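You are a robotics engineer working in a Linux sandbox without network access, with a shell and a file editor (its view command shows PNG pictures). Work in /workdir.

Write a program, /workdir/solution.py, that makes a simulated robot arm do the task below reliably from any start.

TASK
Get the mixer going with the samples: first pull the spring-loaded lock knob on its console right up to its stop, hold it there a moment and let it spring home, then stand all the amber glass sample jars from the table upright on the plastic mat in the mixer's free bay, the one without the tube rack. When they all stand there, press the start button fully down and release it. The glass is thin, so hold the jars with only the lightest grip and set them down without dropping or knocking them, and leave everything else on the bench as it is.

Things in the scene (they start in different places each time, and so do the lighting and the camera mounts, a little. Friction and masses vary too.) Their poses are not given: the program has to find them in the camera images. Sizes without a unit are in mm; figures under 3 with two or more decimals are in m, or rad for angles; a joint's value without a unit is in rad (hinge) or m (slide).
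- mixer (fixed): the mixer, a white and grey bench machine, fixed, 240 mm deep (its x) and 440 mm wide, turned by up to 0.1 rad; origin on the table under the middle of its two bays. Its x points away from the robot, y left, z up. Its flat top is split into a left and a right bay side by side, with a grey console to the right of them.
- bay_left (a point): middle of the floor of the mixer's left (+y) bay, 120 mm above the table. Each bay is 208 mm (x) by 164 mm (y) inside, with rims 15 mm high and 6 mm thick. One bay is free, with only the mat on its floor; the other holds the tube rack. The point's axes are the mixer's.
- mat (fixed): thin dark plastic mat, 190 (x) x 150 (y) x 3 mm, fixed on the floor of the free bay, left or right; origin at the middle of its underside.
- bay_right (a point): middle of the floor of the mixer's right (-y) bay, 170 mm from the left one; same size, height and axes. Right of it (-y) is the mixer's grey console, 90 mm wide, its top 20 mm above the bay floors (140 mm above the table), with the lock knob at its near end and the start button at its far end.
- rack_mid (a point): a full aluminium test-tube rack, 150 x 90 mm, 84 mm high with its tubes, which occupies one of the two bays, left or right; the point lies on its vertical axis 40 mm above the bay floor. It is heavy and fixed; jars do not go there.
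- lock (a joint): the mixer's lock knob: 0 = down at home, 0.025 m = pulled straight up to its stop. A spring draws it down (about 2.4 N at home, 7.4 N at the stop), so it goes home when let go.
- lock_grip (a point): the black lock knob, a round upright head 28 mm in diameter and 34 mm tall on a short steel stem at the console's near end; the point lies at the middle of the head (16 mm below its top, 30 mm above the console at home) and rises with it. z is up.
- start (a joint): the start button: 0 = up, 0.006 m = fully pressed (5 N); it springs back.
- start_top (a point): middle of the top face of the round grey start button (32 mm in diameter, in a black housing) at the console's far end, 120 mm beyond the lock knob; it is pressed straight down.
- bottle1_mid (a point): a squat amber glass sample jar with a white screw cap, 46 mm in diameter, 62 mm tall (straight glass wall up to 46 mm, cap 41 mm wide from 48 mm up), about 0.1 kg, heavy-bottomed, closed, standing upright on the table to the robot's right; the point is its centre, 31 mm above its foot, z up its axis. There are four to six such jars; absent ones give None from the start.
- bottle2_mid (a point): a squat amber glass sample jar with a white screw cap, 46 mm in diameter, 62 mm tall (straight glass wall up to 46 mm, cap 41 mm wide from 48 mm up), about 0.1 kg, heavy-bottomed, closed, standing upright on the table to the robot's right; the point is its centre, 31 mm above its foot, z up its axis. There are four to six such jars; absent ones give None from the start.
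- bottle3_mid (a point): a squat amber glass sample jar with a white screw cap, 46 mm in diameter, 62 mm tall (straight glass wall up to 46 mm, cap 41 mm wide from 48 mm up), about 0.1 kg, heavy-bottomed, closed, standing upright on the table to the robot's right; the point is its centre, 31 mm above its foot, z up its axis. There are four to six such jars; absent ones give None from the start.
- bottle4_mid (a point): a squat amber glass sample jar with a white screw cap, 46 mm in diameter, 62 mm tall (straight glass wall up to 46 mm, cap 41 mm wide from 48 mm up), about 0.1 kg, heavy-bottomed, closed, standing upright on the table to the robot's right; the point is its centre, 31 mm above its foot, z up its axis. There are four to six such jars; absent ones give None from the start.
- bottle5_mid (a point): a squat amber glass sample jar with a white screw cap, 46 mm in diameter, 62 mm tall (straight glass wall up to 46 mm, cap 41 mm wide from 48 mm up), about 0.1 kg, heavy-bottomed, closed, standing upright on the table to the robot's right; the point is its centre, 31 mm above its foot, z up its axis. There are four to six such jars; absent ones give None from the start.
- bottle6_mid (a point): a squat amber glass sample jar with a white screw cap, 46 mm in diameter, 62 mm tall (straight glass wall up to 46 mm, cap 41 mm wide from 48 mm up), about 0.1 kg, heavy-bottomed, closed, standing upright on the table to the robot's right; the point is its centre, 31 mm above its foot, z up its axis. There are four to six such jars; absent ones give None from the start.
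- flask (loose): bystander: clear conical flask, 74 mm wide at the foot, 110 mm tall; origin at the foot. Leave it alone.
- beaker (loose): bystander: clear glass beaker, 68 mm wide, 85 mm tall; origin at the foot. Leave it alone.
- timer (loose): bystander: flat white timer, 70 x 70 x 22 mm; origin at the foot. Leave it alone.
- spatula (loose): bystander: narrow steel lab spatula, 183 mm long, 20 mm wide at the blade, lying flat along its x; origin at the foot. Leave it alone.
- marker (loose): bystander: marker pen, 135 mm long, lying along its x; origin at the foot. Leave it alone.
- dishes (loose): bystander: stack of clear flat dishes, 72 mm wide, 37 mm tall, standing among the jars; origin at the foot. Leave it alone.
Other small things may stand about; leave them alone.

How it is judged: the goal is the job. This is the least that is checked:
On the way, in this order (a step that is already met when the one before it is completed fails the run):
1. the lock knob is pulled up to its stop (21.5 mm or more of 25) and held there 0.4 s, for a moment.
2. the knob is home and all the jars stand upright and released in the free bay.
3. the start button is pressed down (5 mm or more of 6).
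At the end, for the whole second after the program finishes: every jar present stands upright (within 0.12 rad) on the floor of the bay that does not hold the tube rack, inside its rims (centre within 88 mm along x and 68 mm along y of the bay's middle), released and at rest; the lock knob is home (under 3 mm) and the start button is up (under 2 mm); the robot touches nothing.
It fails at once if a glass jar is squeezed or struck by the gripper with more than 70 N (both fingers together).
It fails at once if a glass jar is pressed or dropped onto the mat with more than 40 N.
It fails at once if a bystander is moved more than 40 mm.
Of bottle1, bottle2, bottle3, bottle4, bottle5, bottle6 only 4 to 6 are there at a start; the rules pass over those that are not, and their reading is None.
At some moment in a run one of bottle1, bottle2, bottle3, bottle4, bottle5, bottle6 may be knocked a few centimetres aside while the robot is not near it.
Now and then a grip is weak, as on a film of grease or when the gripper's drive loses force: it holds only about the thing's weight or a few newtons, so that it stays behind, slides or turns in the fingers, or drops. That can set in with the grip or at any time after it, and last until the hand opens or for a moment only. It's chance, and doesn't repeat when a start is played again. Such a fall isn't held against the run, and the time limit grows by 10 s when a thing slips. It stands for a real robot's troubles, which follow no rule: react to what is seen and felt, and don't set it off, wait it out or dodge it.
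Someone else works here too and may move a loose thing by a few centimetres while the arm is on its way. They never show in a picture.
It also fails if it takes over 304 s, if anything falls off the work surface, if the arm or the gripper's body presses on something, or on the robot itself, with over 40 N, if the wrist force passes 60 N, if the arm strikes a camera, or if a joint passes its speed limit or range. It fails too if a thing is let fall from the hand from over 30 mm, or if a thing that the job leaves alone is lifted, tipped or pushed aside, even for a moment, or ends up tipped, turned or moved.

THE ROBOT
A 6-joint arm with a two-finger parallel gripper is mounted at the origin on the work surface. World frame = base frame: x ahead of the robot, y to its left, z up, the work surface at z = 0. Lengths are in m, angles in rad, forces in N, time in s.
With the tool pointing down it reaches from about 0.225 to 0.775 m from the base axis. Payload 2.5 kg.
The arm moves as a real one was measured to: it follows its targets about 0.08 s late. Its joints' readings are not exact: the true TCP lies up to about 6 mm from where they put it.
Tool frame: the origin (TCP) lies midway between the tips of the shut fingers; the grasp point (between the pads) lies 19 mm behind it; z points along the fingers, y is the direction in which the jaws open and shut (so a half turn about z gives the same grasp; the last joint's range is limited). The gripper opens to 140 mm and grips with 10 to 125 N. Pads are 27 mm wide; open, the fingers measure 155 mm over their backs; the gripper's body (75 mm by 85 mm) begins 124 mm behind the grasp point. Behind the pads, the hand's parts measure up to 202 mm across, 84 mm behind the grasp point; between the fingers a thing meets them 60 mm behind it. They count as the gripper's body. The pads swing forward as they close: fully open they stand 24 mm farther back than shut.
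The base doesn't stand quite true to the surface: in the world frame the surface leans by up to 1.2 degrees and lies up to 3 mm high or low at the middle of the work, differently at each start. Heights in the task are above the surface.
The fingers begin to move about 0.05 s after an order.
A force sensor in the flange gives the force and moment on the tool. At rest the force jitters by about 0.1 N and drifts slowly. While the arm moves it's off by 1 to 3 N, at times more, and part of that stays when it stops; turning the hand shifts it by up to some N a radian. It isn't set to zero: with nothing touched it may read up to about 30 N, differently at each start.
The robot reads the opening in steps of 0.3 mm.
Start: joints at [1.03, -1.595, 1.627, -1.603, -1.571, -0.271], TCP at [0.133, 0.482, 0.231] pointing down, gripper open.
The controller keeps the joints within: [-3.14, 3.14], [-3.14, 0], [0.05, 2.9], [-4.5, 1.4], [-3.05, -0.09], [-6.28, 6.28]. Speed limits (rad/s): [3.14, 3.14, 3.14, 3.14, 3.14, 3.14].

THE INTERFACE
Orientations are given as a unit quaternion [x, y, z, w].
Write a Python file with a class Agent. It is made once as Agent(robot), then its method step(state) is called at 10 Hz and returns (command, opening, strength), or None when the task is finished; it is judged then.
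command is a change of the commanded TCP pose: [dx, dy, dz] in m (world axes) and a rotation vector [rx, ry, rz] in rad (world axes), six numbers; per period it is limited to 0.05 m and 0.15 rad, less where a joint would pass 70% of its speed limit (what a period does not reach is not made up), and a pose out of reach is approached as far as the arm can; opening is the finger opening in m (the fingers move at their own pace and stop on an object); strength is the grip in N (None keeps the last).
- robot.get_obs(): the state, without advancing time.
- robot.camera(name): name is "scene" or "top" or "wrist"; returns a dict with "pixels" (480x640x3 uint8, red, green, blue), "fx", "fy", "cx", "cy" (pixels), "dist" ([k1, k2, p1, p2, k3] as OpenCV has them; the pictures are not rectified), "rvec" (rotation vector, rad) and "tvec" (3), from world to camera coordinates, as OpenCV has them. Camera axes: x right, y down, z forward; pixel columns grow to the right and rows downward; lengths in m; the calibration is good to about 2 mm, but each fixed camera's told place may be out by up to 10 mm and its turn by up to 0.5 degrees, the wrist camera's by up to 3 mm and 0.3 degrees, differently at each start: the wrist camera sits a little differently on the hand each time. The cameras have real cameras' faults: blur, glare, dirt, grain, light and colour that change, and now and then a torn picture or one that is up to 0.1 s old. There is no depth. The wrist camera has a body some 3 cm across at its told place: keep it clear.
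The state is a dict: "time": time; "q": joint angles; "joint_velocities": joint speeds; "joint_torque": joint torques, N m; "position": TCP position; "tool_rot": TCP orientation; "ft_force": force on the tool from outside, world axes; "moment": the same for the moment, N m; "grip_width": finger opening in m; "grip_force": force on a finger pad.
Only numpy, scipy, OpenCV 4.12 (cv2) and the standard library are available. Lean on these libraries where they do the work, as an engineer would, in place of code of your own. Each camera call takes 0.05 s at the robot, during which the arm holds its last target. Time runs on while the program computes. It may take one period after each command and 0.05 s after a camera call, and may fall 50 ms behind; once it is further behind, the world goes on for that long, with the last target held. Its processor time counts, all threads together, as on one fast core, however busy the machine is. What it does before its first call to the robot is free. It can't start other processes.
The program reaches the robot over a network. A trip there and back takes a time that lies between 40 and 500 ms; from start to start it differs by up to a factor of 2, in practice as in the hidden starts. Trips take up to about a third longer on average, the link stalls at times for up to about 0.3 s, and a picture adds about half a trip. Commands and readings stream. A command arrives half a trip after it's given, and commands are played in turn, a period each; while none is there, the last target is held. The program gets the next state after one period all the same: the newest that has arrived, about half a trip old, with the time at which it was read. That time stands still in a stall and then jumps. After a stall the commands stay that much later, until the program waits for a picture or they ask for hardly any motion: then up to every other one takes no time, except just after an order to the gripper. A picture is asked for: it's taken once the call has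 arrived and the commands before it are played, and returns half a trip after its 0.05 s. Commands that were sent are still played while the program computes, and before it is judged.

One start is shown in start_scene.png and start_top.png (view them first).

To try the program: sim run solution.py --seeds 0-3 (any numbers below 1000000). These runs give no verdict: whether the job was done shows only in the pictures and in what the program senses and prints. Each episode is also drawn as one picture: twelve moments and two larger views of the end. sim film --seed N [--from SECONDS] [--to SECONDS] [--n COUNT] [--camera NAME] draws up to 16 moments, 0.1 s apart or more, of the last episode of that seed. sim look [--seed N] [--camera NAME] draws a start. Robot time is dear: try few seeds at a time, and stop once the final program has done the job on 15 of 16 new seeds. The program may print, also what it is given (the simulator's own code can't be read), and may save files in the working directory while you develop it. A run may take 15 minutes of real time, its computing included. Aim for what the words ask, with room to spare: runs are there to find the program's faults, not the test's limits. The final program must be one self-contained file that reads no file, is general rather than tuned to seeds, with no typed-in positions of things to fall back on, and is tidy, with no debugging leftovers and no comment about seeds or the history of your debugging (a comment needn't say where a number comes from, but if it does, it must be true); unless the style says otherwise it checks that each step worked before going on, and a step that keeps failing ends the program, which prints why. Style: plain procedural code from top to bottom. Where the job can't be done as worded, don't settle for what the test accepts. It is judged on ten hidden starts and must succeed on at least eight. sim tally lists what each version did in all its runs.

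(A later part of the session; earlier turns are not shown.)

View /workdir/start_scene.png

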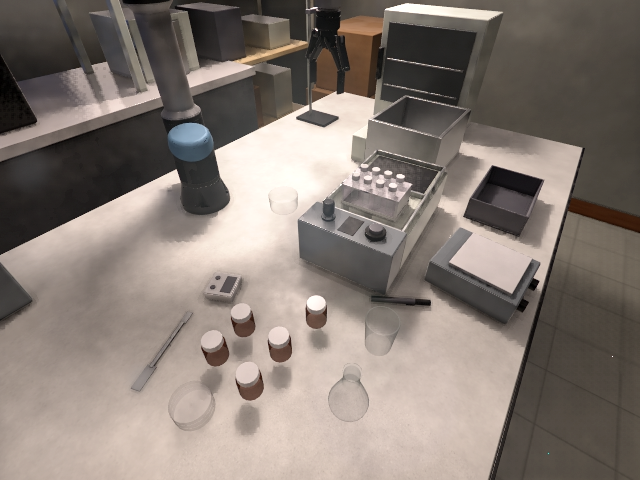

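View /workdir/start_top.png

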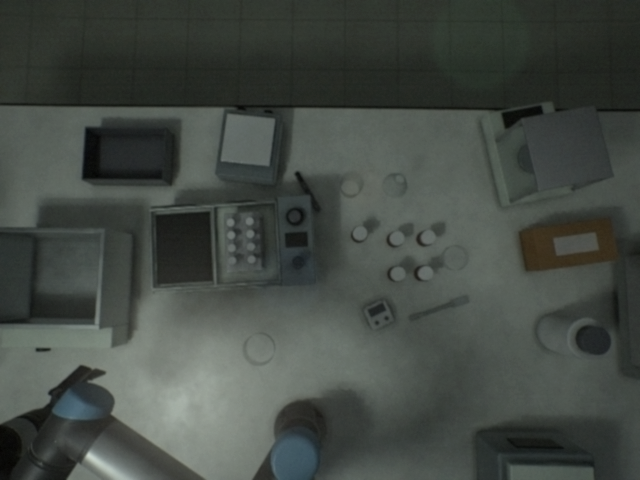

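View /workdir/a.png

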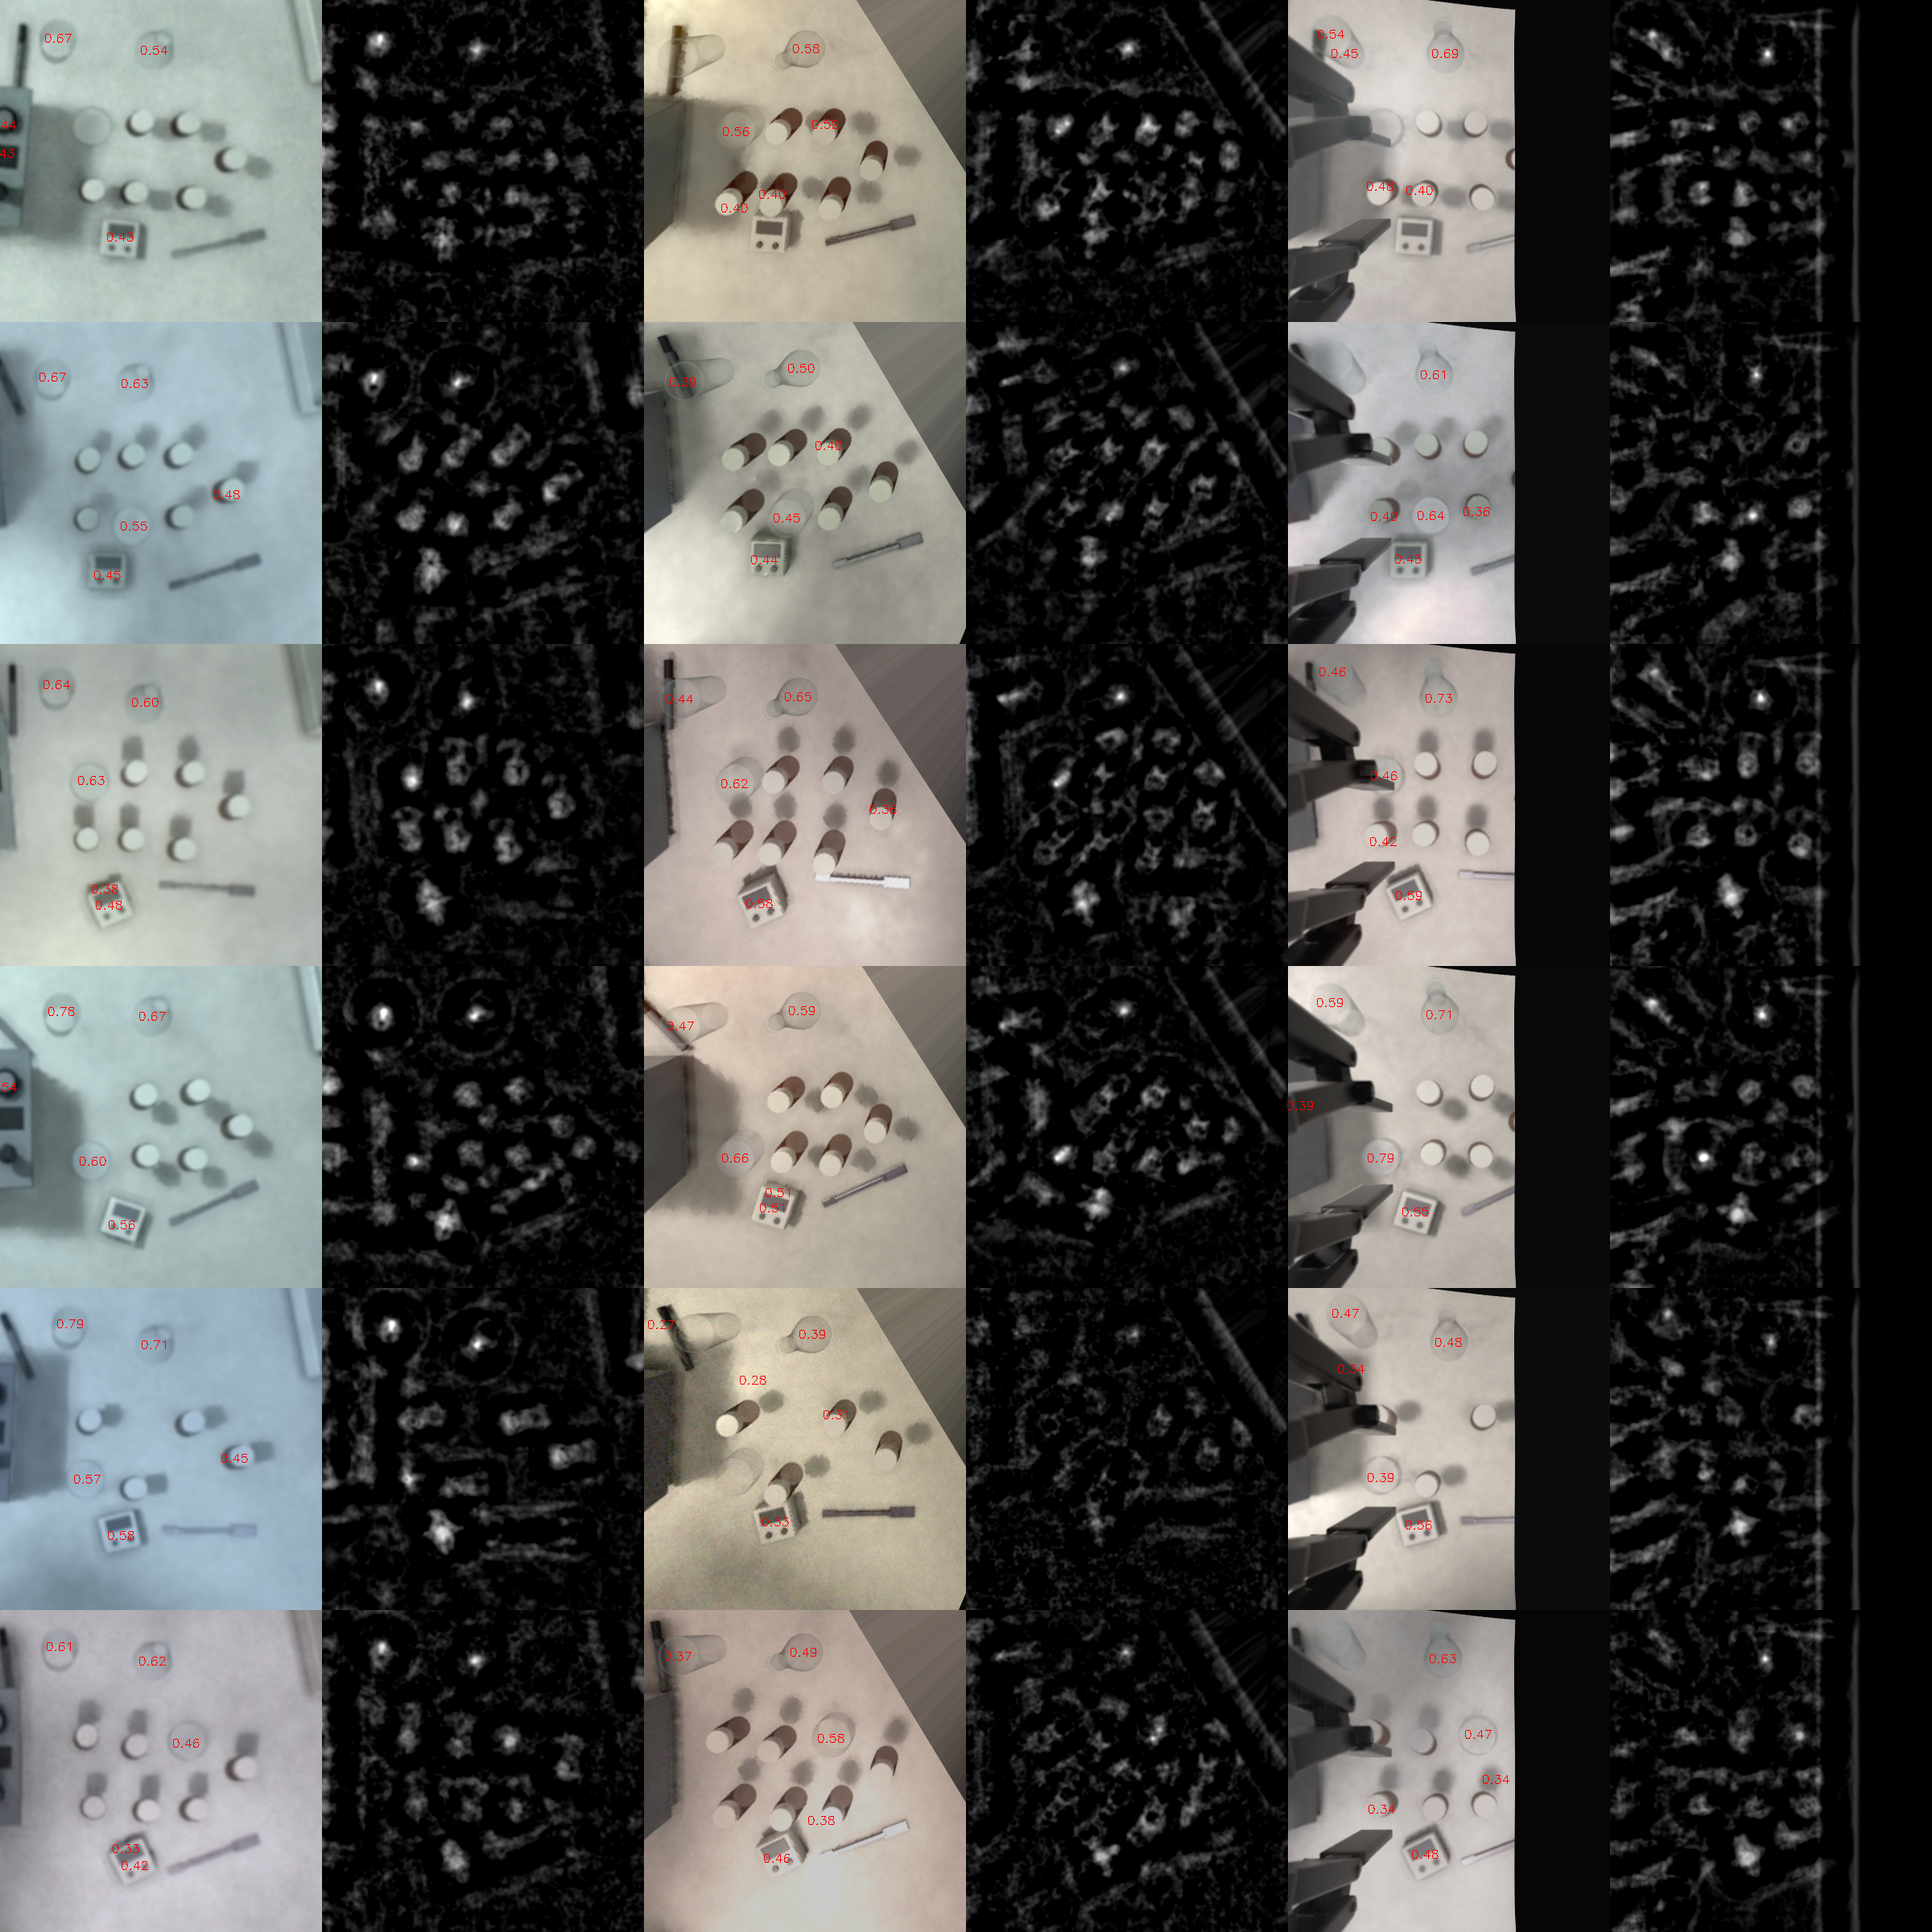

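```bash
cd /workdir; cat > solution.py <<'E'
"""Pull the mixer's lock knob, stand the sample jars on its mat, press start.

The job is one generator, do_job(), that yields a pose change per control period.
The fixed cameras give rough places; the wrist camera gives the exact ones.
Lengths are in m, angles in rad, forces in N.
"""
from types import SimpleNamespace

import cv2
import numpy as np
from scipy import ndimage, optimize
from scipy.spatial.transform import Rotation

PERIOD = 0.1
UP = np.array([0.0, 0.0, 1.0])
TRIES = 4

# The hand.
PAD_HALF_WIDTH = 0.0135
FINGER_THICKNESS = 0.0075
WIDE_OPEN = 0.14
OPEN_TIPS_BACK = 0.024
LIGHTEST_GRIP = 10.0
KNOB_GRIP = 25.0

# The mixer, in its own frame.
BAY_Y = 0.085
MAT_SIZE = (0.19, 0.15)
MAT_Z = 0.123
CONSOLE_Y = -0.2204
CONSOLE_Z = 0.14
CONSOLE_EDGE_Y = -0.2655
DISPLAY = np.array([0.0, CONSOLE_Y, 0.142])
DISPLAY_SIZE = (0.04, 0.06)
KNOB_TOP = np.array([-0.06, CONSOLE_Y, 0.186])
BUTTON_TOP = np.array([0.06, CONSOLE_Y, 0.162])
KNOB_TRAVEL = 0.025
BUTTON_TRAVEL = 0.006
# Places on the mat, from its middle; the row farther from the jars' side comes first.
SLOTS = np.array([(x, y) for y in (0.04, -0.04) for x in (0.06, 0.0, -0.06)])

# The jars.
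JAR_RADIUS = 0.023
CAP_RADIUS = 0.0205
JAR_HEIGHT = 0.062
JAR_MID = 0.031
TIP_HEIGHT = 0.027          # of the fingertips above the foot of a held jar
PICK_OPENING = 0.064
RELEASE_OPENING = 0.058
BYSTANDER_RADIUS = 0.036


class Failure(Exception):
    """A step keeps failing, so the job ends."""


# ---------------------------------------------------------------- pictures

def take_view(arm, name):
    """An undistorted picture with its pinhole model and the channels used below."""
    shot = arm.robot.camera(name)
    K = np.array([[shot["fx"], 0, shot["cx"]], [0, shot["fy"], shot["cy"]], [0, 0, 1]])
    maps = cv2.initUndistortRectifyMap(K, np.asarray(shot["dist"]), None, K, (640, 480), cv2.CV_16SC2)
    rgb = cv2.remap(shot["pixels"], *maps, cv2.INTER_LINEAR, borderMode=cv2.BORDER_REPLICATE)
    rgb = rgb.astype(np.float32)
    some = rgb[::8, ::8].reshape(-1, 3)
    rgb /= np.median(some[some[:, 1] >= np.median(some[:, 1])], axis=0) + 1
    red, green, blue = cv2.split(rgb)
    R = Rotation.from_rotvec(shot["rvec"]).as_matrix()
    eye = -R.T @ shot["tvec"]
    if name == "wrist":
        eye = eye + arm.rotation.apply(arm.camera_shift)
    return SimpleNamespace(K=K, R=R, eye=eye, grey=(red + green + blue) / 3, amber=red - (green + blue) / 2,
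                           tcp=arm.position.copy(), tool=arm.rotation)


def project(view, points):
    """Pixels of world points."""
    rays = (points - view.eye) @ (view.K @ view.R).T
    return rays[..., :2] / rays[..., 2:]


def ray(view, pixel):
    """World direction of a pixel."""
    return np.linalg.solve(view.K @ view.R, [*pixel, 1.0])


def at_height(view, pixel, z):
    """World point at height z that a pixel shows."""
    direction = ray(view, pixel)
    return view.eye + direction * (z - view.eye[2]) / direction[2]


def plan_view(view, image, z, corner, shape, cell):
    """The image as a map of the plane at height z: rows run along x, columns along y."""
    plane = np.array([[0, cell, corner[0]], [cell, 0, corner[1]], [0, 0, z]]) - np.outer(view.eye, UP)
    return cv2.warpPerspective(image, view.K @ view.R @ plane, shape[::-1],
                               flags=cv2.WARP_INVERSE_MAP | cv2.INTER_LINEAR, borderMode=cv2.BORDER_REPLICATE)


def slopes(image):
    """Smoothed change of an image per row and per column."""
    smooth = cv2.GaussianBlur(image, (0, 0), 1)
    return cv2.Sobel(smooth, -1, 0, 1) / 8, cv2.Sobel(smooth, -1, 1, 0) / 8


# ---------------------------------------------------------------- outlines
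# An outline is an array of rows (point, tangent); the darker side lies to the tangent's left.

def line(start, end, count=10):
    start, end = np.asarray(start, float), np.asarray(end, float)
    points = np.linspace(start, end, count + 2)[1:-1]
    return np.hstack([points, np.tile((end - start) / np.linalg.norm(end - start), (count, 1))])


def dark_rectangle(middle, size, count=10):
    corners = [np.add(middle, [i * size[0] / 2, j * size[1] / 2, 0]) for i, j in ((1, 1), (-1, 1), (-1, -1), (1, -1))]
    return np.vstack([line(corners[k - 1], corners[k], count) for k in range(4)])


def disc(middle, radius, dark, count=24):
    angle = np.linspace(0, 2 * np.pi, count, endpoint=False)
    outward = np.c_[np.cos(angle), np.sin(angle), np.zeros(count)]
    return np.hstack([middle + radius * outward, np.cross(UP, outward) * (1 if dark else -1)])


def moved(outline, rotation, shift):
    return np.hstack([rotation.apply(outline[:, :3]) + shift, rotation.apply(outline[:, 3:])])


def find_edges(view, outline, reach, last_row):
    """For each outline point: whether an edge lies within reach (pixels), its pixel and its normal."""
    pixels = project(view, outline[:, :3])
    along = project(view, outline[:, :3] + 1e-4 * outline[:, 3:]) - pixels
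    along /= np.linalg.norm(along, axis=1, keepdims=True)
    normal = np.c_[-along[:, 1], along[:, 0]]
    steps = np.arange(-reach - 1, reach + 1.1, 0.25)
    probes = pixels[:, None] + steps[:, None] * normal[:, None]
    profile = np.mean([ndimage.map_coordinates(view.grey, (probes + k * along[:, None]).T[::-1], order=1, cval=np.nan).T
                       for k in (-2, 0, 2)], axis=0) ** 1.6
    rise = ndimage.gaussian_filter1d(profile, 4, axis=1, order=1, mode="nearest")
    rise = np.nan_to_num(rise / (profile.mean(axis=1, keepdims=True) + 0.005))
    best = rise.argmax(axis=1)
    found = (rise.max(axis=1) > 0.004) & (best > 0) & (best < len(steps) - 1) & (pixels[:, 1] < last_row)
    return found, pixels + steps[best][:, None] * normal, normal


def fit_outline(views, outline_in, guess, spread, reaches, last_row=480):
    """Fit the parameters of outline_in(view, parameters) to the edges in the views.

    Returns them and, for each view, the number of outline points that end up on an edge.
    """
    guess = np.asarray(guess, float)
    fitted = guess
    for reach in reaches:
        edges = [find_edges(view, outline_in(view, fitted), reach, last_row) for view in views]

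        def misses(parameters):
            return [((project(view, outline_in(view, parameters)[found, :3]) - pixels[found]) * normal[found]).sum(axis=1)
                    for view, (found, pixels, normal) in zip(views, edges)]

        def residuals(parameters):
            return np.r_[0.5 * np.arcsinh(np.concatenate(misses(parameters)) / 0.5), (parameters - guess) / spread]

        fitted = optimize.least_squares(residuals, fitted, x_scale=0.01).x
    return fitted, np.array([np.sum(np.abs(miss) < 1.5) for miss in misses(fitted)])


# ---------------------------------------------------------------- finding the fingertips and the mixer

def calibrate_wrist_camera(arm):
    """Correct the wrist camera's told place by where it sees the open fingertips."""
    inner, z, x = arm.state["grip_width"] / 2, -OPEN_TIPS_BACK, PAD_HALF_WIDTH
    outer = inner + FINGER_THICKNESS
    tips = np.vstack([line([x, outer, z], [x, inner, z]), line([x, inner, z], [-x, inner, z]),
                      line([x, -inner, z], [x, -outer, z]), line([-x, -inner, z], [x, -inner, z])])
    for _ in range(TRIES):
        views = [take_view(arm, "wrist") for _ in range(2)]
        shift, on_edge = fit_outline(views, lambda view, p: moved(tips, view.tool, view.tcp + view.tool.apply(p)),
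                                     np.zeros(3), np.full(3, 0.002), (14, 6, 3))
        if on_edge.min() > 0.7 * len(tips) and np.abs(shift).max() < 0.007:
            arm.camera_shift = -shift
            return
    raise Failure("the wrist camera does not show the fingertips where they should be")


def console_outline():
    return np.vstack([dark_rectangle(DISPLAY, DISPLAY_SIZE), disc(BUTTON_TOP, 0.0155, dark=False),
                      line([-0.12, CONSOLE_EDGE_Y, CONSOLE_Z], [0.12, CONSOLE_EDGE_Y, CONSOLE_Z]),
                      line([-0.119, -0.18, CONSOLE_Z], [-0.119, CONSOLE_EDGE_Y, CONSOLE_Z])])


def mat_outline(side):
    return dark_rectangle([0, side * BAY_Y, MAT_Z], MAT_SIZE, 16)


def make_mixer(pose, side):
    """pose is (x, y, z, rotation vector); side is +1 if the left bay is free, else -1."""
    return SimpleNamespace(pose=np.array(pose[:6]), origin=np.array(pose[:3]), rotation=Rotation.from_rotvec(pose[3:6]),
                           yaw=pose[5], side=side, mat=np.array([0, side * BAY_Y, MAT_Z]))


def to_world(mixer, local):
    return mixer.rotation.apply(local) + mixer.origin


def to_mixer(mixer, point):
    return mixer.rotation.inv().apply(point - mixer.origin)


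def search_mixer(view, sides):
    """Best match of the mixer's dark shapes anywhere in reach: (score, mixer)."""
    cell, corner, half = 0.003, np.array([0.1, -0.7]), np.array([50, 100])
    field = np.dstack(slopes(np.log(plan_view(view, view.grey, 0.13, corner, (270, 470), cell) + 0.05)))
    field /= np.linalg.norm(field, axis=2, keepdims=True) + 0.02
    matches = []
    for side in sides:
        shapes = np.vstack([dark_rectangle([0, side * BAY_Y, 0], MAT_SIZE, 24), dark_rectangle(DISPLAY, DISPLAY_SIZE),
                            disc(BUTTON_TOP, 0.026, dark=True), disc(KNOB_TOP, 0.017, dark=True, count=16),
                            line([-0.12, CONSOLE_EDGE_Y, 0], [0.12, CONSOLE_EDGE_Y, 0], 24)])
        for yaw in np.linspace(-0.14, 0.14, 15):
            turned = moved(shapes, Rotation.from_euler("z", yaw), 0)
            template = np.zeros((*(2 * half + 1), 2), np.float32)
            rows, columns = (np.round(turned[:, :2] / cell).astype(int) + half).T
            template[rows, columns] = np.c_[turned[:, 4], -turned[:, 3]]
            _, score, _, place = cv2.minMaxLoc(cv2.matchTemplate(field, template, cv2.TM_CCORR))
            x, y = corner + (place[::-1] + half) * cell
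            matches.append((score / len(shapes), make_mixer([x, y, 0, 0, 0, yaw], side)))
    return max(matches, key=lambda match: match[0])


def find_mixer_from_top(arm):
    """The mixer where the top camera, with its own mounting error, sees it."""
    for _ in range(TRIES):
        view = take_view(arm, "top")
        score, mixer = search_mixer(view, (1, -1))
        if score > 0.55:
            shapes = np.vstack([console_outline(), mat_outline(mixer.side)])
            pose, _ = fit_outline([view], lambda _, p: moved(shapes, Rotation.from_rotvec(p[3:]), p[:3]),
                                  mixer.pose, [0.003, 0.003, 0.001, 0.001, 0.001, 0.01], (2, 1))
            return make_mixer(pose, mixer.side)
    raise Failure("the top camera does not show the mixer")


def measure_mixer(views, side):
    """The mixer's pose from wrist views, or None if they do not agree on it.

    The hand's true turn differs a little from the one read, so that is fitted too.
    """
    def seen(shapes):
        def outline_in(view, p):
            back = view.tool * Rotation.from_rotvec(p[6:]) * view.tool.inv()
            return moved(moved(shapes, Rotation.from_rotvec(p[3:6]), p[:3] - view.tcp), back, view.tcp)
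        return outline_in

    score, rough = search_mixer(views[0], (side,))
    spread = [0.02, 0.02, 0.01, 0.01, 0.01, 0.03, 0.01, 0.01, 0.01]
    console = console_outline()
    pose, _ = fit_outline(views, seen(console), np.r_[rough.pose, 0, 0, 0], spread, (14, 7, 3), 235)
    pose, on_edge = fit_outline(views, seen(np.vstack([console, mat_outline(side)])), pose, spread, (4, 3, 2), 235)
    print("DBG mixer", score, pose, on_edge)
    if score > 0.45 and on_edge.min() >= 40 and abs(pose[2]) < 0.02:
        return make_mixer(pose, side)
    return None


def looks_unmoved(before, after, top, radius):
    """Whether the round top face seen in one view is at the same pixels in a later one."""
    rim = project(before, disc(top, radius + 0.003, dark=True)[:, :3])
    x, y, width, height = cv2.boundingRect(rim.astype(np.float32))
    margin = 10
    window = after.grey[y - margin:y + height + margin, x - margin:x + width + margin]
    _, score, _, place = cv2.minMaxLoc(cv2.matchTemplate(window, before.grey[y:y + height, x:x + width],
                                                         cv2.TM_CCOEFF_NORMED))
    print("DBG unmoved", score, place)
    return score > 0.7 and np.abs(np.subtract(place, margin)).max() <= 1


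# ---------------------------------------------------------------- finding jars and bystanders

def draw_jar(view, middle, axis):
    """Soft masks of a jar's glass and cap in a view, and the pixel of their corner."""
    across = Rotation.align_vectors([axis], [UP])[0].apply(disc(np.zeros(3), 1.0, dark=True)[:, :3])

    def hull(*rims):
        return project(view, np.vstack([middle + (height - JAR_MID) * axis + radius * across for height, radius in rims]))

    glass = hull((0.001, JAR_RADIUS), (0.046, JAR_RADIUS), (0.048, CAP_RADIUS))
    cap = hull((0.048, CAP_RADIUS), (JAR_HEIGHT, CAP_RADIUS))
    both = np.vstack([glass, cap])
    margin = 2 + 0.08 * np.ptp(both, axis=0).min()
    corner = np.floor(both.min(axis=0) - margin).astype(int)
    size = np.ceil(both.max(axis=0) + margin).astype(int) - corner
    parts = [(glass, (1, 0)), (cap, (0, 1))]
    if (view.eye - middle) @ axis < 0.048 - JAR_MID:
        parts.reverse()
    canvas = np.zeros((3 * size[1], 3 * size[0], 2), np.float32)
    for pixels, colour in parts:
        cv2.fillConvexPoly(canvas, cv2.convexHull(np.round(3 * (pixels - corner) + 1).astype(np.int32)), colour)
    masks = cv2.GaussianBlur(cv2.resize(canvas, tuple(size), interpolation=cv2.INTER_AREA), (0, 0), 1)
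    return *cv2.split(masks), corner


def match_jar(view, middle, axis, reach, on_mat=False):
    """Slide a jar's picture by up to reach, keeping its height: (score up to 1, best middle)."""
    pixel = project(view, middle)
    depth = (middle - view.eye) @ view.R[2]
    if depth < 0.1 or not (0 < pixel[0] < 640 and 0 < pixel[1] < 480):
        return 0.0, middle
    glass, cap, corner = draw_jar(view, middle, axis)
    span = int(reach * view.K[0, 0] / depth) + 1
    low = np.maximum(corner - span, 0)
    high = np.minimum(corner + glass.shape[::-1] + span, (640, 480))
    if np.any(high - low < glass.shape[::-1]):
        return 0.0, middle
    window = np.s_[low[1]:high[1], low[0]:high[0]]
    colour = cv2.matchTemplate(view.amber[window], glass, cv2.TM_CCOEFF_NORMED)
    shade = cv2.matchTemplate(view.grey[window], cap if on_mat else 0.15 * cap - glass, cv2.TM_CCOEFF_NORMED)
    _, score, _, place = cv2.minMaxLoc(shade if on_mat else (colour + shade) / 2)
    return score, at_height(view, pixel + low + place - corner, middle[2])


def locate_jar(view, middle, axis, reach, on_mat=False):
    """match_jar, repeated because the jar's picture changes with its place."""
    _, middle = match_jar(view, middle, axis, reach, on_mat)
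    _, middle = match_jar(view, middle, axis, 0.006, on_mat)
    return match_jar(view, middle, axis, 0.003, on_mat)


def strongest(found, apart):
    """Of (score, place, ...) tuples, those with no better one closer than apart."""
    kept = []
    for item in sorted(found, key=lambda item: -item[0]):
        if all(np.linalg.norm(item[1][:2] - other[1][:2]) > apart for other in kept):
            kept.append(item)
    return kept


def search_jars(view, starts, least, on_mat=False):
    """Standing jars within 30 mm of any of the starts: [(score, middle)]."""
    rough = [match_jar(view, start, UP, 0.03, on_mat) for start in starts]
    found = [locate_jar(view, middle, UP, 0.006, on_mat) for score, middle in strongest(rough, 0.015) if score > 0.7 * least]
    return strongest([jar for jar in found if jar[0] > least], 0.04)


def table_starts(mixer, z):
    """A 50 mm grid over the table in reach, without the mixer."""
    grid = np.array([(x, y, z) for x in np.arange(0.15, 0.78, 0.05) for y in np.arange(-0.65, 0.5, 0.05)])
    local = to_mixer(mixer, grid)
    radius = np.hypot(grid[:, 0], grid[:, 1])
    return grid[(radius > 0.23) & (radius < 0.78) & (local[:, 1] < -0.29)]


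def triangulate(views, middles):
    """The point nearest to the lines from each view's eye through its estimate."""
    directions = [(middle - view.eye) / np.linalg.norm(middle - view.eye) for view, middle in zip(views, middles)]
    across = [np.eye(3) - np.outer(d, d) for d in directions]
    return np.linalg.solve(sum(across), sum(a @ view.eye for a, view in zip(across, views)))


def find_bystanders(views, jars, floor):
    """Middles (x, y) of the things some 70 mm wide: the dishes, flask, beaker and timer.

    Clear glass shows little but its rim, so this looks for rings of edges of either sign.
    """
    cell, corner, shape = 0.0015, np.array([0.2, -0.65]), (400, 440)
    offsets = np.arange(-30, 31) * cell
    offsets = offsets[:, None] + 1j * offsets
    ring = np.exp(-((np.abs(offsets) - BYSTANDER_RADIUS) / 0.002) ** 2 / 2)
    ring = ring * np.exp(2j * np.angle(offsets)) / ring.sum()
    scores = []
    for view in views:
        field = 0
        for image, noise in ((np.log(view.grey + 0.05), 0.003), (view.amber / (view.grey + 0.05), 0.0012)):
            along_x, along_y = slopes(plan_view(view, image, floor + 0.03, corner, shape, cell))
            slope = along_x + 1j * along_y
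            field = field + slope ** 2 / (np.abs(slope) ** 2 + noise ** 2) / 2
        score = cv2.filter2D(field.real, -1, ring.real) + cv2.filter2D(field.imag, -1, ring.imag)
        scores.append(ndimage.maximum_filter(score, 3))
    score = cv2.GaussianBlur(np.sort(scores, axis=0)[-2:].mean(axis=0), (0, 0), 1)
    peaks = np.argwhere((score == ndimage.maximum_filter(score, 9)) & (score > 0.2))
    found = [(score[tuple(peak)], corner + peak * cell) for peak in peaks]
    found = [item for item in found if all(np.linalg.norm(item[1] - jar[:2]) > 0.054 for jar in jars)]
    print("DBG bystanders", [(round(float(s), 2), p.round(3).tolist()) for s, p in strongest(found, 0.06)[:7]])
    return [place for score, place in strongest(found, 0.06) if score > 0.3]


def jars_on_mat(view, mixer):
    """Places (x, y) of the jars that stand in the free bay, from the mat's middle."""
    starts = [to_world(mixer, mixer.mat + [x, y, JAR_MID]) for x in (-0.06, -0.02, 0.02, 0.06) for y in (-0.04, 0, 0.04)]
    found = search_jars(view, starts, 0.7, on_mat=True)
    places = [(to_mixer(mixer, middle) - mixer.mat)[:2] for _, middle in found]
    print("DBG mat", [(round(s, 2), (p * 1e3).round().tolist()) for (s, _), p in zip(found, places)])
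    return [place for place in places if abs(place[0]) < 0.086 and abs(place[1]) < 0.066]


# ---------------------------------------------------------------- moving

def pointing_down(yaw):
    """Tool orientation with the fingers down and the camera on the side yaw points to."""
    return Rotation.from_euler("xz", [np.pi, yaw])


def wait(periods):
    for _ in range(periods):
        yield np.zeros(6)


def settle(arm):
    """Wait until the readings show that the arm has played its commands and stands still."""
    for _ in range(15):
        yield from wait(1)
        if (np.linalg.norm(arm.state["position"] - arm.position) < 0.001
                and np.abs(arm.state["joint_velocities"]).max() < 0.006):
            return


def glide(arm, goal, rotation=None, speed=0.3, go_on=lambda: True):
    """Move in a straight line with smooth ends. Returns False if go_on() stopped it."""
    shift = np.asarray(goal) - arm.position
    turn = np.zeros(3) if rotation is None else (rotation * arm.rotation.inv()).as_rotvec()
    distance, angle = np.linalg.norm(shift), np.linalg.norm(turn)
    duration = max(np.pi / 2 * max(distance / speed, angle / 1.3), 2.0 * np.sqrt(distance), 0.7 * np.sqrt(angle), 0.2)
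    for share in np.diff(-np.cos(np.linspace(0, np.pi, int(np.ceil(duration / PERIOD)) + 1)) / 2):
        if not go_on():
            return False
        yield np.r_[shift, turn] * share
    return True


def go(arm, goal, rotation=None, speed=0.3):
    yield from glide(arm, goal, rotation, speed)
    yield from settle(arm)


def rise_to(arm, z):
    if arm.position[2] < z:
        yield from glide(arm, [*arm.position[:2], z])


def read_force(arm):
    """The force reading at rest, to compare later ones with."""
    readings = []
    for _ in range(3):
        yield from wait(1)
        readings.append(arm.state["ft_force"])
    return np.mean(readings, axis=0)


def feel(arm, end_z, speed, zero, force, go_on=lambda: True):
    """Creep up or down to end_z. Returns True as soon as something resists with that force.

    The target never runs far ahead of the readings, so a slow link cannot drive the hand on.
    """
    sign = np.sign(end_z - arm.position[2])
    while sign * (end_z - arm.position[2]) > 1e-6 and go_on():
        if sign * (zero[2] - arm.state["ft_force"][2]) > force:
            return True
        lead = sign * (arm.position[2] - arm.state["position"][2])
        step = min(speed * PERIOD, abs(end_z - arm.position[2])) if lead < 0.35 * speed + 0.0005 else 0.0
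        yield np.r_[sign * step * UP, 0, 0, 0]
    yield from settle(arm)
    return sign * (zero[2] - arm.state["ft_force"][2]) > force


def set_fingers(arm, opening, speed=0.25):
    """Lead the fingers to an opening and wait until they stand still."""
    while abs(opening - arm.opening) > 1e-6:
        arm.opening += np.clip(opening - arm.opening, -speed * PERIOD, speed * PERIOD)
        yield from wait(1)
    ordered = arm.state["time"]
    width = None
    while arm.state["time"] < ordered + 0.3 or (width != arm.state["grip_width"] and arm.state["time"] < ordered + 1.5):
        width = arm.state["grip_width"]
        yield from wait(1)


# ---------------------------------------------------------------- the mixer's controls

def find_mixer(arm, rough):
    """Look at the mixer from three places and return its exact pose."""
    down = pointing_down(rough.yaw)
    yield from rise_to(arm, 0.3)
    for attempt in range(TRIES):
        views = []
        for place in ([-0.06, rough.side * 0.04 - 0.06, 0.42], [-0.04, -0.12, 0.33], [-0.05, CONSOLE_Y, 0.28]):
            yield from go(arm, to_world(rough, np.add(place, [-0.01 * attempt, 0, 0])), down)
            views.append(take_view(arm, "wrist"))
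        mixer = measure_mixer(views, rough.side)
        if mixer:
            return mixer
    raise Failure("the wrist camera's views of the mixer do not agree")


def hold_at_stop(arm, zero):
    """Keep the knob pulled against its stop for a second; False if the pull is lost."""
    for _ in range(10):
        pull = zero[2] - arm.state["ft_force"][2]
        if pull < 8.0:
            return False
        yield np.r_[UP * (0.0001 if pull < 12.0 else 0.0), 0, 0, 0]
    return True


def pull_knob(arm, mixer):
    """Pull the lock knob to its stop, hold it there and let it spring home."""
    top = to_world(mixer, KNOB_TOP)
    above, grip = top + 0.035 * UP, top - 0.027 * UP
    arm.opening = PICK_OPENING
    yield from go(arm, above, pointing_down(mixer.yaw))
    at_home = take_view(arm, "wrist")
    for _ in range(TRIES):
        yield from go(arm, grip, speed=0.1)
        zero = yield from read_force(arm)
        arm.strength = KNOB_GRIP
        yield from set_fingers(arm, 0.034)
        yield from set_fingers(arm, 0.018, speed=0.04)
        held = False
        if abs(arm.state["grip_width"] - 0.028) < 0.004:
            yield from glide(arm, grip + (KNOB_TRAVEL - 0.003) * UP, speed=0.04)
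            stopped = yield from feel(arm, grip[2] + KNOB_TRAVEL + 0.008, 0.003, zero, 12.0)
            if stopped and arm.state["position"][2] - grip[2] > KNOB_TRAVEL - 0.002:
                held = yield from hold_at_stop(arm, zero)
        yield from set_fingers(arm, PICK_OPENING)
        yield from go(arm, above)
        if held and any(looks_unmoved(at_home, take_view(arm, "wrist"), top, 0.014) for _ in range(3)):
            return
        print("The lock knob slipped or did not go home; pulling it again.")
    raise Failure("the lock knob could not be held at its stop and let go home")


def press_start(arm, mixer):
    """Press the start button to its stop with the shut fingertips and let it come up."""
    top = to_world(mixer, BUTTON_TOP)
    lookout = to_world(mixer, BUTTON_TOP + [-0.04, 0, 0.08])
    arm.opening = 0.0
    yield from go(arm, lookout, pointing_down(mixer.yaw))
    released = take_view(arm, "wrist")
    for _ in range(TRIES):
        yield from glide(arm, top + 0.04 * UP)
        yield from go(arm, top + 0.005 * UP, speed=0.1)
        zero = yield from read_force(arm)
        stopped = yield from feel(arm, top[2] - BUTTON_TRAVEL - 0.006, 0.003, zero, 9.0)
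        yield from wait(4)
        depth = top[2] - arm.state["position"][2]
        print("DBG button", stopped, depth)
        yield from glide(arm, top + 0.04 * UP, speed=0.1)
        yield from go(arm, lookout)
        if (stopped and depth > BUTTON_TRAVEL - 0.004
                and any(looks_unmoved(released, take_view(arm, "wrist"), top, 0.016) for _ in range(3))):
            return
        print("The start button did not go down and come up; pressing it again.")
    raise Failure("the start button could not be pressed fully and released")


# ---------------------------------------------------------------- the jars

def survey_table(arm, mixer):
    """The middles of the jars on the table and the places of the bystanders."""
    starts = table_starts(mixer, JAR_MID)
    for _ in range(TRIES):
        rough = search_jars(take_view(arm, "scene"), starts, 0.55)
        if rough:
            break
    else:
        raise Failure("the scene camera shows no jars")
    print("DBG scene", [(round(s, 2), p.round(3).tolist()) for s, p in rough])
    places = np.array([middle for _, middle in rough])
    centre = (places.min(axis=0) + places.max(axis=0)) / 2
    arm.opening = WIDE_OPEN
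    yield from rise_to(arm, 0.27)
    views = []
    for dx, dy in ((-0.05, 0.12), (0.02, 0.0), (-0.05, -0.12)):
        yield from go(arm, [centre[0] + dx, centre[1] + dy, 0.33], pointing_down(0.0))
        views.append(take_view(arm, "wrist"))
    seen = [search_jars(view, starts, 0.55) for view in views]
    for s in seen: print("DBG wrist", [(round(s, 2), p.round(3).tolist()) for s, p in s])
    jars = [middle for _, middle in strongest(sum(seen, []), 0.04)]
    heights = []
    for jar in jars:
        pair = [locate_jar(view, jar, UP, 0.012) for view in (views[0], views[-1])]
        if min(score for score, _ in pair) > 0.55:
            heights.append(triangulate((views[0], views[-1]), [middle for _, middle in pair])[2] - JAR_MID)
    floor = np.median(heights)
    print("DBG heights", np.round(heights, 4), to_world(mixer, to_mixer(mixer, centre) * [1, 1, 0]))
    jars = [np.r_[jar[:2], floor + JAR_MID] for jar in jars]
    return jars, find_bystanders(views, jars, floor)


def finger_room(place, yaw, opening, discs):
    """Gap between the fingers, open around a place, and the nearest of the discs (x, y, radius)."""
    if not len(discs):
        return np.inf
    discs = np.asarray(discs)
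    offsets = np.abs((discs[:, :2] - place[:2]) @ Rotation.from_euler("z", yaw).as_matrix()[:2, :2])
    outside = np.maximum(offsets - [PAD_HALF_WIDTH, opening / 2 + FINGER_THICKNESS], 0)
    return np.min(np.linalg.norm(outside, axis=1) - discs[:, 2])


def best_grasp(jar, others, bystanders):
    """(room, yaw) of the grasp that keeps the fingers farthest from the neighbours."""
    discs = [(*other[:2], JAR_RADIUS) for other in others] + [(*place, BYSTANDER_RADIUS + 0.004) for place in bystanders]
    options = [(min(finger_room(jar, yaw, PICK_OPENING, discs), 0.03) - 0.002 * abs(yaw + np.pi / 2), yaw)
               for yaw in np.radians(np.arange(-165, 1, 7.5))]
    return max(options)


def holding(arm):
    return arm.state["grip_width"] > 2 * CAP_RADIUS - 0.004


def pick(arm, jar, others, bystanders):
    """Take a standing jar with the lightest grip. Returns whether it is in the hand, and its place."""
    arm.opening = PICK_OPENING
    _, yaw = best_grasp(jar, others, bystanders)
    hover = (JAR_HEIGHT - JAR_MID + 0.02) * UP
    yield from glide(arm, [*jar[:2], max(arm.position[2], 0.15)], pointing_down(yaw), speed=0.4)
    for _ in range(6):
        yield from go(arm, jar + hover, pointing_down(yaw))
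        score, seen = locate_jar(take_view(arm, "wrist"), jar, UP, 0.045)
        print("DBG hover", arm.state["time"], round(score, 2), (seen - jar) * 1e3, yaw)
        if score < 0.5:
            continue
        moved_by, jar = np.linalg.norm(seen - jar), seen
        if moved_by < 0.004:
            break
        if moved_by > 0.01:
            _, yaw = best_grasp(jar, others, bystanders)
    else:
        return False
    yield from glide(arm, jar + hover)
    yield from go(arm, jar + (TIP_HEIGHT - JAR_MID) * UP, speed=0.08)
    print("DBG down", locate_jar(take_view(arm, "wrist"), jar, UP, 0.01)[1] - jar)
    arm.strength = LIGHTEST_GRIP
    yield from set_fingers(arm, 0.034, speed=0.05)
    return holding(arm)


def place(arm, mixer, slot):
    foot = to_world(mixer, mixer.mat + [*slot, 0])
    carry = mixer.origin[2] + (0.225 if mixer.side > 0 else 0.207) + TIP_HEIGHT
    ok = yield from glide(arm, [*arm.position[:2], carry], speed=0.25, go_on=lambda: holding(arm))
    ok = ok and (yield from glide(arm, [*foot[:2], carry], pointing_down(mixer.yaw), go_on=lambda: holding(arm)))
    ok = ok and (yield from glide(arm, foot + (TIP_HEIGHT + 0.015) * UP, speed=0.12, go_on=lambda: holding(arm)))
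    if not ok:
        yield from wait(15)
        take_view(arm, "scene"), take_view(arm, "top"), take_view(arm, "wrist")
        print("DBG LOST", arm.state["time"], arm.position)
        yield from rise_to(arm, 0.26)
        return False
    yield from settle(arm)
    zero = yield from read_force(arm)
    touched = yield from feel(arm, foot[2] + TIP_HEIGHT - 0.008, 0.008, zero, 3.0)
    print("DBG placed", touched, arm.state["position"][2] - foot[2] - TIP_HEIGHT, arm.state["grip_width"])
    yield from set_fingers(arm, RELEASE_OPENING, speed=0.06)
    yield from glide(arm, [*arm.position[:2], carry - 0.015], speed=0.2)
    return True


def do_job(arm):
    calibrate_wrist_camera(arm)
    print("DBG cam", arm.camera_shift)
    from_top = find_mixer_from_top(arm)
    mixer = yield from find_mixer(arm, from_top)
    yield from pull_knob(arm, mixer)
    jars, bystanders = yield from survey_table(arm, mixer)
    slots = list(SLOTS)
    while jars:
        k = max(range(len(jars)), key=lambda k: best_grasp(jars[k], jars[:k] + jars[k + 1:], bystanders)[0] + 0.01 * jars[k][1])
        jar = jars.pop(k)
        if (yield from pick(arm, jar, jars, bystanders)):
            jars_on_mat(take_view(arm, "top"), from_top)
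            yield from place(arm, mixer, slots.pop(0))
    arm.opening = WIDE_OPEN
    yield from go(arm, to_world(mixer, mixer.mat + [-0.03, 0, 0.27]), pointing_down(mixer.yaw))
    jars_on_mat(take_view(arm, "wrist"), mixer)
    yield from press_start(arm, mixer)


class Agent:
    def __init__(self, robot):
        self.arm = SimpleNamespace(robot=robot, state=None, position=None, rotation=None,
                                   opening=WIDE_OPEN, strength=LIGHTEST_GRIP, camera_shift=np.zeros(3))
        self.job = do_job(self.arm)

    def step(self, state):
        arm = self.arm
        arm.state = state
        if arm.position is None:
            arm.position, arm.rotation = np.array(state["position"]), Rotation.from_quat(state["tool_rot"])
        try:
            command = next(self.job)
        except StopIteration:
            return None
        except Failure as reason:
            print(f"Stopped: {reason}.")
            return None
        arm.position = arm.position + command[:3]
        arm.rotation = Rotation.from_rotvec(command[3:]) * arm.rotation
        return command, arm.opening, arm.strength
E
cat > tail.py <<'E'

import pickle,time,traceback
np.set_printoptions(precision=4,suppress=True,linewidth=220)
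_A=Agent
class _R:
    def __init__(s,r): s.r=r;s.pics=[]
    def camera(s,n):
        c=s.r.camera(n);s.pics.append(dict(c,name=n,t=s.arm.state['time'],tcp=s.arm.position.copy(),q=s.arm.rotation.as_quat(),shift=s.arm.camera_shift));return c
    def get_obs(s): return s.r.get_obs()
class Agent(_A):
    def __init__(s,r):
        s.R=_R(r);_A.__init__(s,s.R);s.R.arm=s.arm;s.log=[];s.id='%d'%(time.time()*1000%1e9);s.done=False
    def dump(s): pickle.dump((s.R.pics,s.log),open('d/r_%s.pkl'%s.id,'wb'))
    def step(s,st):
        if not s.log: print('ID',s.id)
        try: o=_A.step(s,st)
        except Exception: print(traceback.format_exc());o=None
        s.log.append((st,s.arm.position.copy(),s.arm.opening))
        if o is None: s.dump()
        return o
E
cat > off.py <<'E'
import pickle,glob,sys,time,numpy as np,cv2
from solution import *
np.set_printoptions(precision=4,suppress=True,linewidth=220)
def mk(p,shift=None):
    if 'st' in p: p=dict(p,tcp=p['st']['position'],q=p['st']['tool_rot'],shift=np.zeros(3))
    arm=SimpleNamespace(robot=SimpleNamespace(camera=lambda n:p),position=p['tcp'],rotation=Rotation.from_quat(p['q']),camera_shift=p['shift'] if shift is None else shift)
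    return take_view(arm,p['name'])
def run(id): return pickle.load(open(glob.glob('d/r_*%s*'%id)[0],'rb'))
E
cat > an8.py <<'E'
from off import *
for f in sorted(glob.glob('d/f_*')):
    P=pickle.load(open(f,'rb'))[0]
    arm=SimpleNamespace(robot=SimpleNamespace(camera=lambda n:P[2]),position=P[2]['st']['position'],rotation=Rotation.from_quat(P[2]['st']['tool_rot']),camera_shift=np.zeros(3),state=P[2]['st'])
    calibrate_wrist_camera(arm);sh=arm.camera_shift;print('---',sh)
    arm.robot.camera=lambda n:P[0];m=find_mixer_from_top(arm);print(m.pose,m.side)
    t=time.process_time();m2=measure_mixer([mk(P[i],sh) for i in(2,3,5)],m.side);print(time.process_time()-t)
    jars_on_mat(mk(P[0]),m)
    for i in(1,7,9):
        t=time.process_time();print([(round(s,2),p[:2].round(3).tolist()) for s,p in search_jars(mk(P[i],sh),table_starts(m,.031),.35)],round(time.process_time()-t,2))
E
python3 an8.py
```

```text
--- [ 0.0015 -0.001   0.0014]
[ 0.5187  0.2138  0.0003  0.      0.     -0.0856] -1
DBG mixer 0.6904502868652344 [ 0.5112  0.2114 -0.0033 -0.0064  0.0159 -0.0775  0.0092  0.0156 -0.007 ] [114  86  97]
0.386281447
DBG mat []
[(0.94, [0.424, -0.352]), (0.94, [0.562, -0.256]), (0.93, [0.561, -0.341]), (0.93, [0.496, -0.426]), (0.87, [0.433, -0.246]), (0.87, [0.436, -0.168]), (0.68, [0.725, -0.04]), (0.67, [0.48, -0.496]), (0.6, [0.354, -0.125]), (0.56, [0.352, -0.255]), (0.54, [0.328, -0.352]), (0.49, [0.358, -0.48]), (0.46, [0.348, -0.215]), (0.39, [0.216, -0.168]), (0.39, [0.799, -0.142]), (0.38, [0.667, -0.168]), (0.36, [0.678, -0.249]), (0.36, [0.581, -0.047])] 0.28
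[(0.94, [0.433, -0.362]), (0.91, [0.572, -0.263]), (0.88, [0.441, -0.255]), (0.88, [0.571, -0.349]), (0.83, [0.443, -0.176]), (0.39, [0.619, -0.238])] 0.28
[(0.82, [0.442, -0.175]), (0.81, [0.571, -0.262]), (0.71, [0.457, -0.262]), (0.68, [0.57, -0.343])] 0.3
--- [0.0004 0.0018 0.0019]
[ 0.513   0.2591 -0.0005 -0.      0.      0.0914] -1
DBG mixer 0.801768798828125 [ 0.5217  0.2458 -0.0039 -0.01    0.0221  0.099   0.0131  0.0139 -0.0102] [140  97  82]
0.31992468500000015
DBG mat []
[(0.95, [0.448, -0.354]), (0.95, [0.564, -0.35]), (0.94, [0.499, -0.445]), (0.94, [0.555, -0.181]), (0.93, [0.444, -0.179]), (0.85, [0.564, -0.263]), (0.42, [0.501, 0.021])] 0.27
[(0.92, [0.568, -0.26]), (0.92, [0.572, -0.349]), (0.91, [0.447, -0.178]), (0.89, [0.455, -0.354]), (0.57, [0.56, -0.178]), (0.45, [0.645, -0.088])] 0.3
[(0.94, [0.568, -0.259]), (0.86, [0.445, -0.175]), (0.63, [0.571, -0.342]), (0.49, [0.558, -0.176])] 0.27
--- [-0.0021 -0.0001 -0.0003]
[ 0.5144  0.2418 -0.0007  0.      0.      0.0802] -1
DBG mixer 0.8255695343017578 [ 0.5164  0.237  -0.001  -0.0043  0.019   0.0947  0.0111  0.0141 -0.0114] [138  99  87]
0.35712803599999976
DBG mat []
[(0.9, [0.553, -0.359]), (0.89, [0.553, -0.251]), (0.89, [0.424, -0.159]), (0.88, [0.489, -0.443]), (0.83, [0.406, -0.342]), (0.81, [0.424, -0.244]), (0.51, [0.619, -0.241]), (0.46, [0.318, -0.242]), (0.43, [0.333, -0.189]), (0.4, [0.568, -0.174])] 0.27
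[(0.89, [0.446, -0.168]), (0.84, [0.573, -0.256]), (0.84, [0.575, -0.363]), (0.82, [0.447, -0.253]), (0.78, [0.431, -0.35]), (0.46, [0.244, -0.098]), (0.46, [0.634, -0.246]), (0.45, [0.636, -0.367]), (0.43, [0.231, -0.268]), (0.43, [0.636, -0.094]), (0.41, [0.567, -0.105]), (0.41, [0.355, -0.229]), (0.4, [0.499, -0.151]), (0.4, [0.502, -0.233]), (0.39, [0.334, -0.115]), (0.36, [0.591, -0.046])] 0.43
[(0.89, [0.574, -0.254]), (0.72, [0.445, -0.166]), (0.69, [0.446, -0.252]), (0.37, [0.316, -0.306])] 0.33
--- [-0.0006 -0.0003  0.0033]
[ 0.5026  0.2049 -0.0004 -0.0001 -0.      0.0139] -1
DBG mixer 0.712679672241211 [ 0.5022  0.2104 -0.0036 -0.0013  0.0031  0.028   0.0141  0.0163 -0.0072] [117  89 105]
0.31352753899999986
DBG mat []
[(0.92, [0.557, -0.259]), (0.91, [0.504, -0.434]), (0.89, [0.45, -0.266]), (0.89, [0.442, -0.353]), (0.86, [0.567, -0.355]), (0.65, [0.34, -0.137]), (0.56, [0.471, -0.49]), (0.49, [0.659, -0.164]), (0.47, [0.338, -0.265]), (0.46, [0.344, -0.079]), (0.44, [0.598, -0.054]), (0.42, [0.782, -0.094]), (0.4, [0.671, -0.031]), (0.39, [0.41, -0.406]), (0.39, [0.638, -0.2]), (0.38, [0.535, -0.044])] 0.27
[(0.86, [0.564, -0.262]), (0.86, [0.574, -0.359]), (0.84, [0.453, -0.269]), (0.8, [0.448, -0.358]), (0.39, [0.699, -0.36])] 0.24
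[(0.92, [0.563, -0.261]), (0.8, [0.451, -0.268]), (0.37, [0.411, -0.284])] 0.27
--- [-0.0029 -0.001   0.0005]
[ 0.5334  0.2376 -0.0003 -0.0001  0.     -0.0515] 1
DBG mixer 0.5948448944091796 [ 0.5326  0.2395  0.0015  0.0108  0.0065 -0.0308  0.0122  0.0194 -0.0037] [122  69  71]
0.3869794510000002
DBG mat []
[(0.89, [0.492, -0.453]), (0.87, [0.555, -0.361]), (0.74, [0.43, -0.256]), (0.72, [0.554, -0.168]), (0.37, [0.142, -0.28]), (0.37, [0.689, -0.257]), (0.35, [0.355, -0.461])] 0.24
[(0.88, [0.436, -0.256]), (0.87, [0.561, -0.36]), (0.42, [0.451, -0.185]), (0.39, [0.56, -0.168]), (0.36, [0.38, -0.253])] 0.25
[(0.88, [0.434, -0.254]), (0.39, [0.559, -0.166])] 0.23
--- [-0.0005 -0.001   0.0036]
[ 0.5151  0.2246 -0.0003  0.      0.      0.0184] 1
DBG mixer 0.8094490051269532 [ 0.5171  0.2261  0.0016  0.0033  0.0179  0.0247  0.0134  0.0179 -0.0077] [121  75  84]
0.33819082599999994
DBG mat []
[(0.92, [0.566, -0.152]), (0.91, [0.432, -0.164]), (0.89, [0.548, -0.244]), (0.86, [0.506, -0.446]), (0.85, [0.427, -0.354]), (0.76, [0.426, -0.266]), (0.62, [0.345, -0.214]), (0.57, [0.342, -0.276]), (0.56, [0.568, -0.367]), (0.44, [0.077, -0.202]), (0.43, [0.343, -0.377]), (0.41, [0.689, -0.374])] 0.28
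[(0.91, [0.44, -0.172]), (0.9, [0.439, -0.364]), (0.9, [0.434, -0.273]), (0.85, [0.555, -0.25]), (0.47, [0.573, -0.158]), (0.46, [0.294, -0.236]), (0.42, [0.333, -0.382]), (0.42, [0.32, -0.29]), (0.42, [0.401, -0.342]), (0.4, [0.468, -0.394]), (0.4, [0.208, -0.247]), (0.39, [0.235, -0.092]), (0.38, [0.497, -0.164])] 0.31
[(0.92, [0.555, -0.249]), (0.87, [0.438, -0.171]), (0.79, [0.433, -0.273]), (0.5, [0.337, -0.278]), (0.41, [0.575, -0.155]), (0.37, [0.326, -0.34])] 0.29
```

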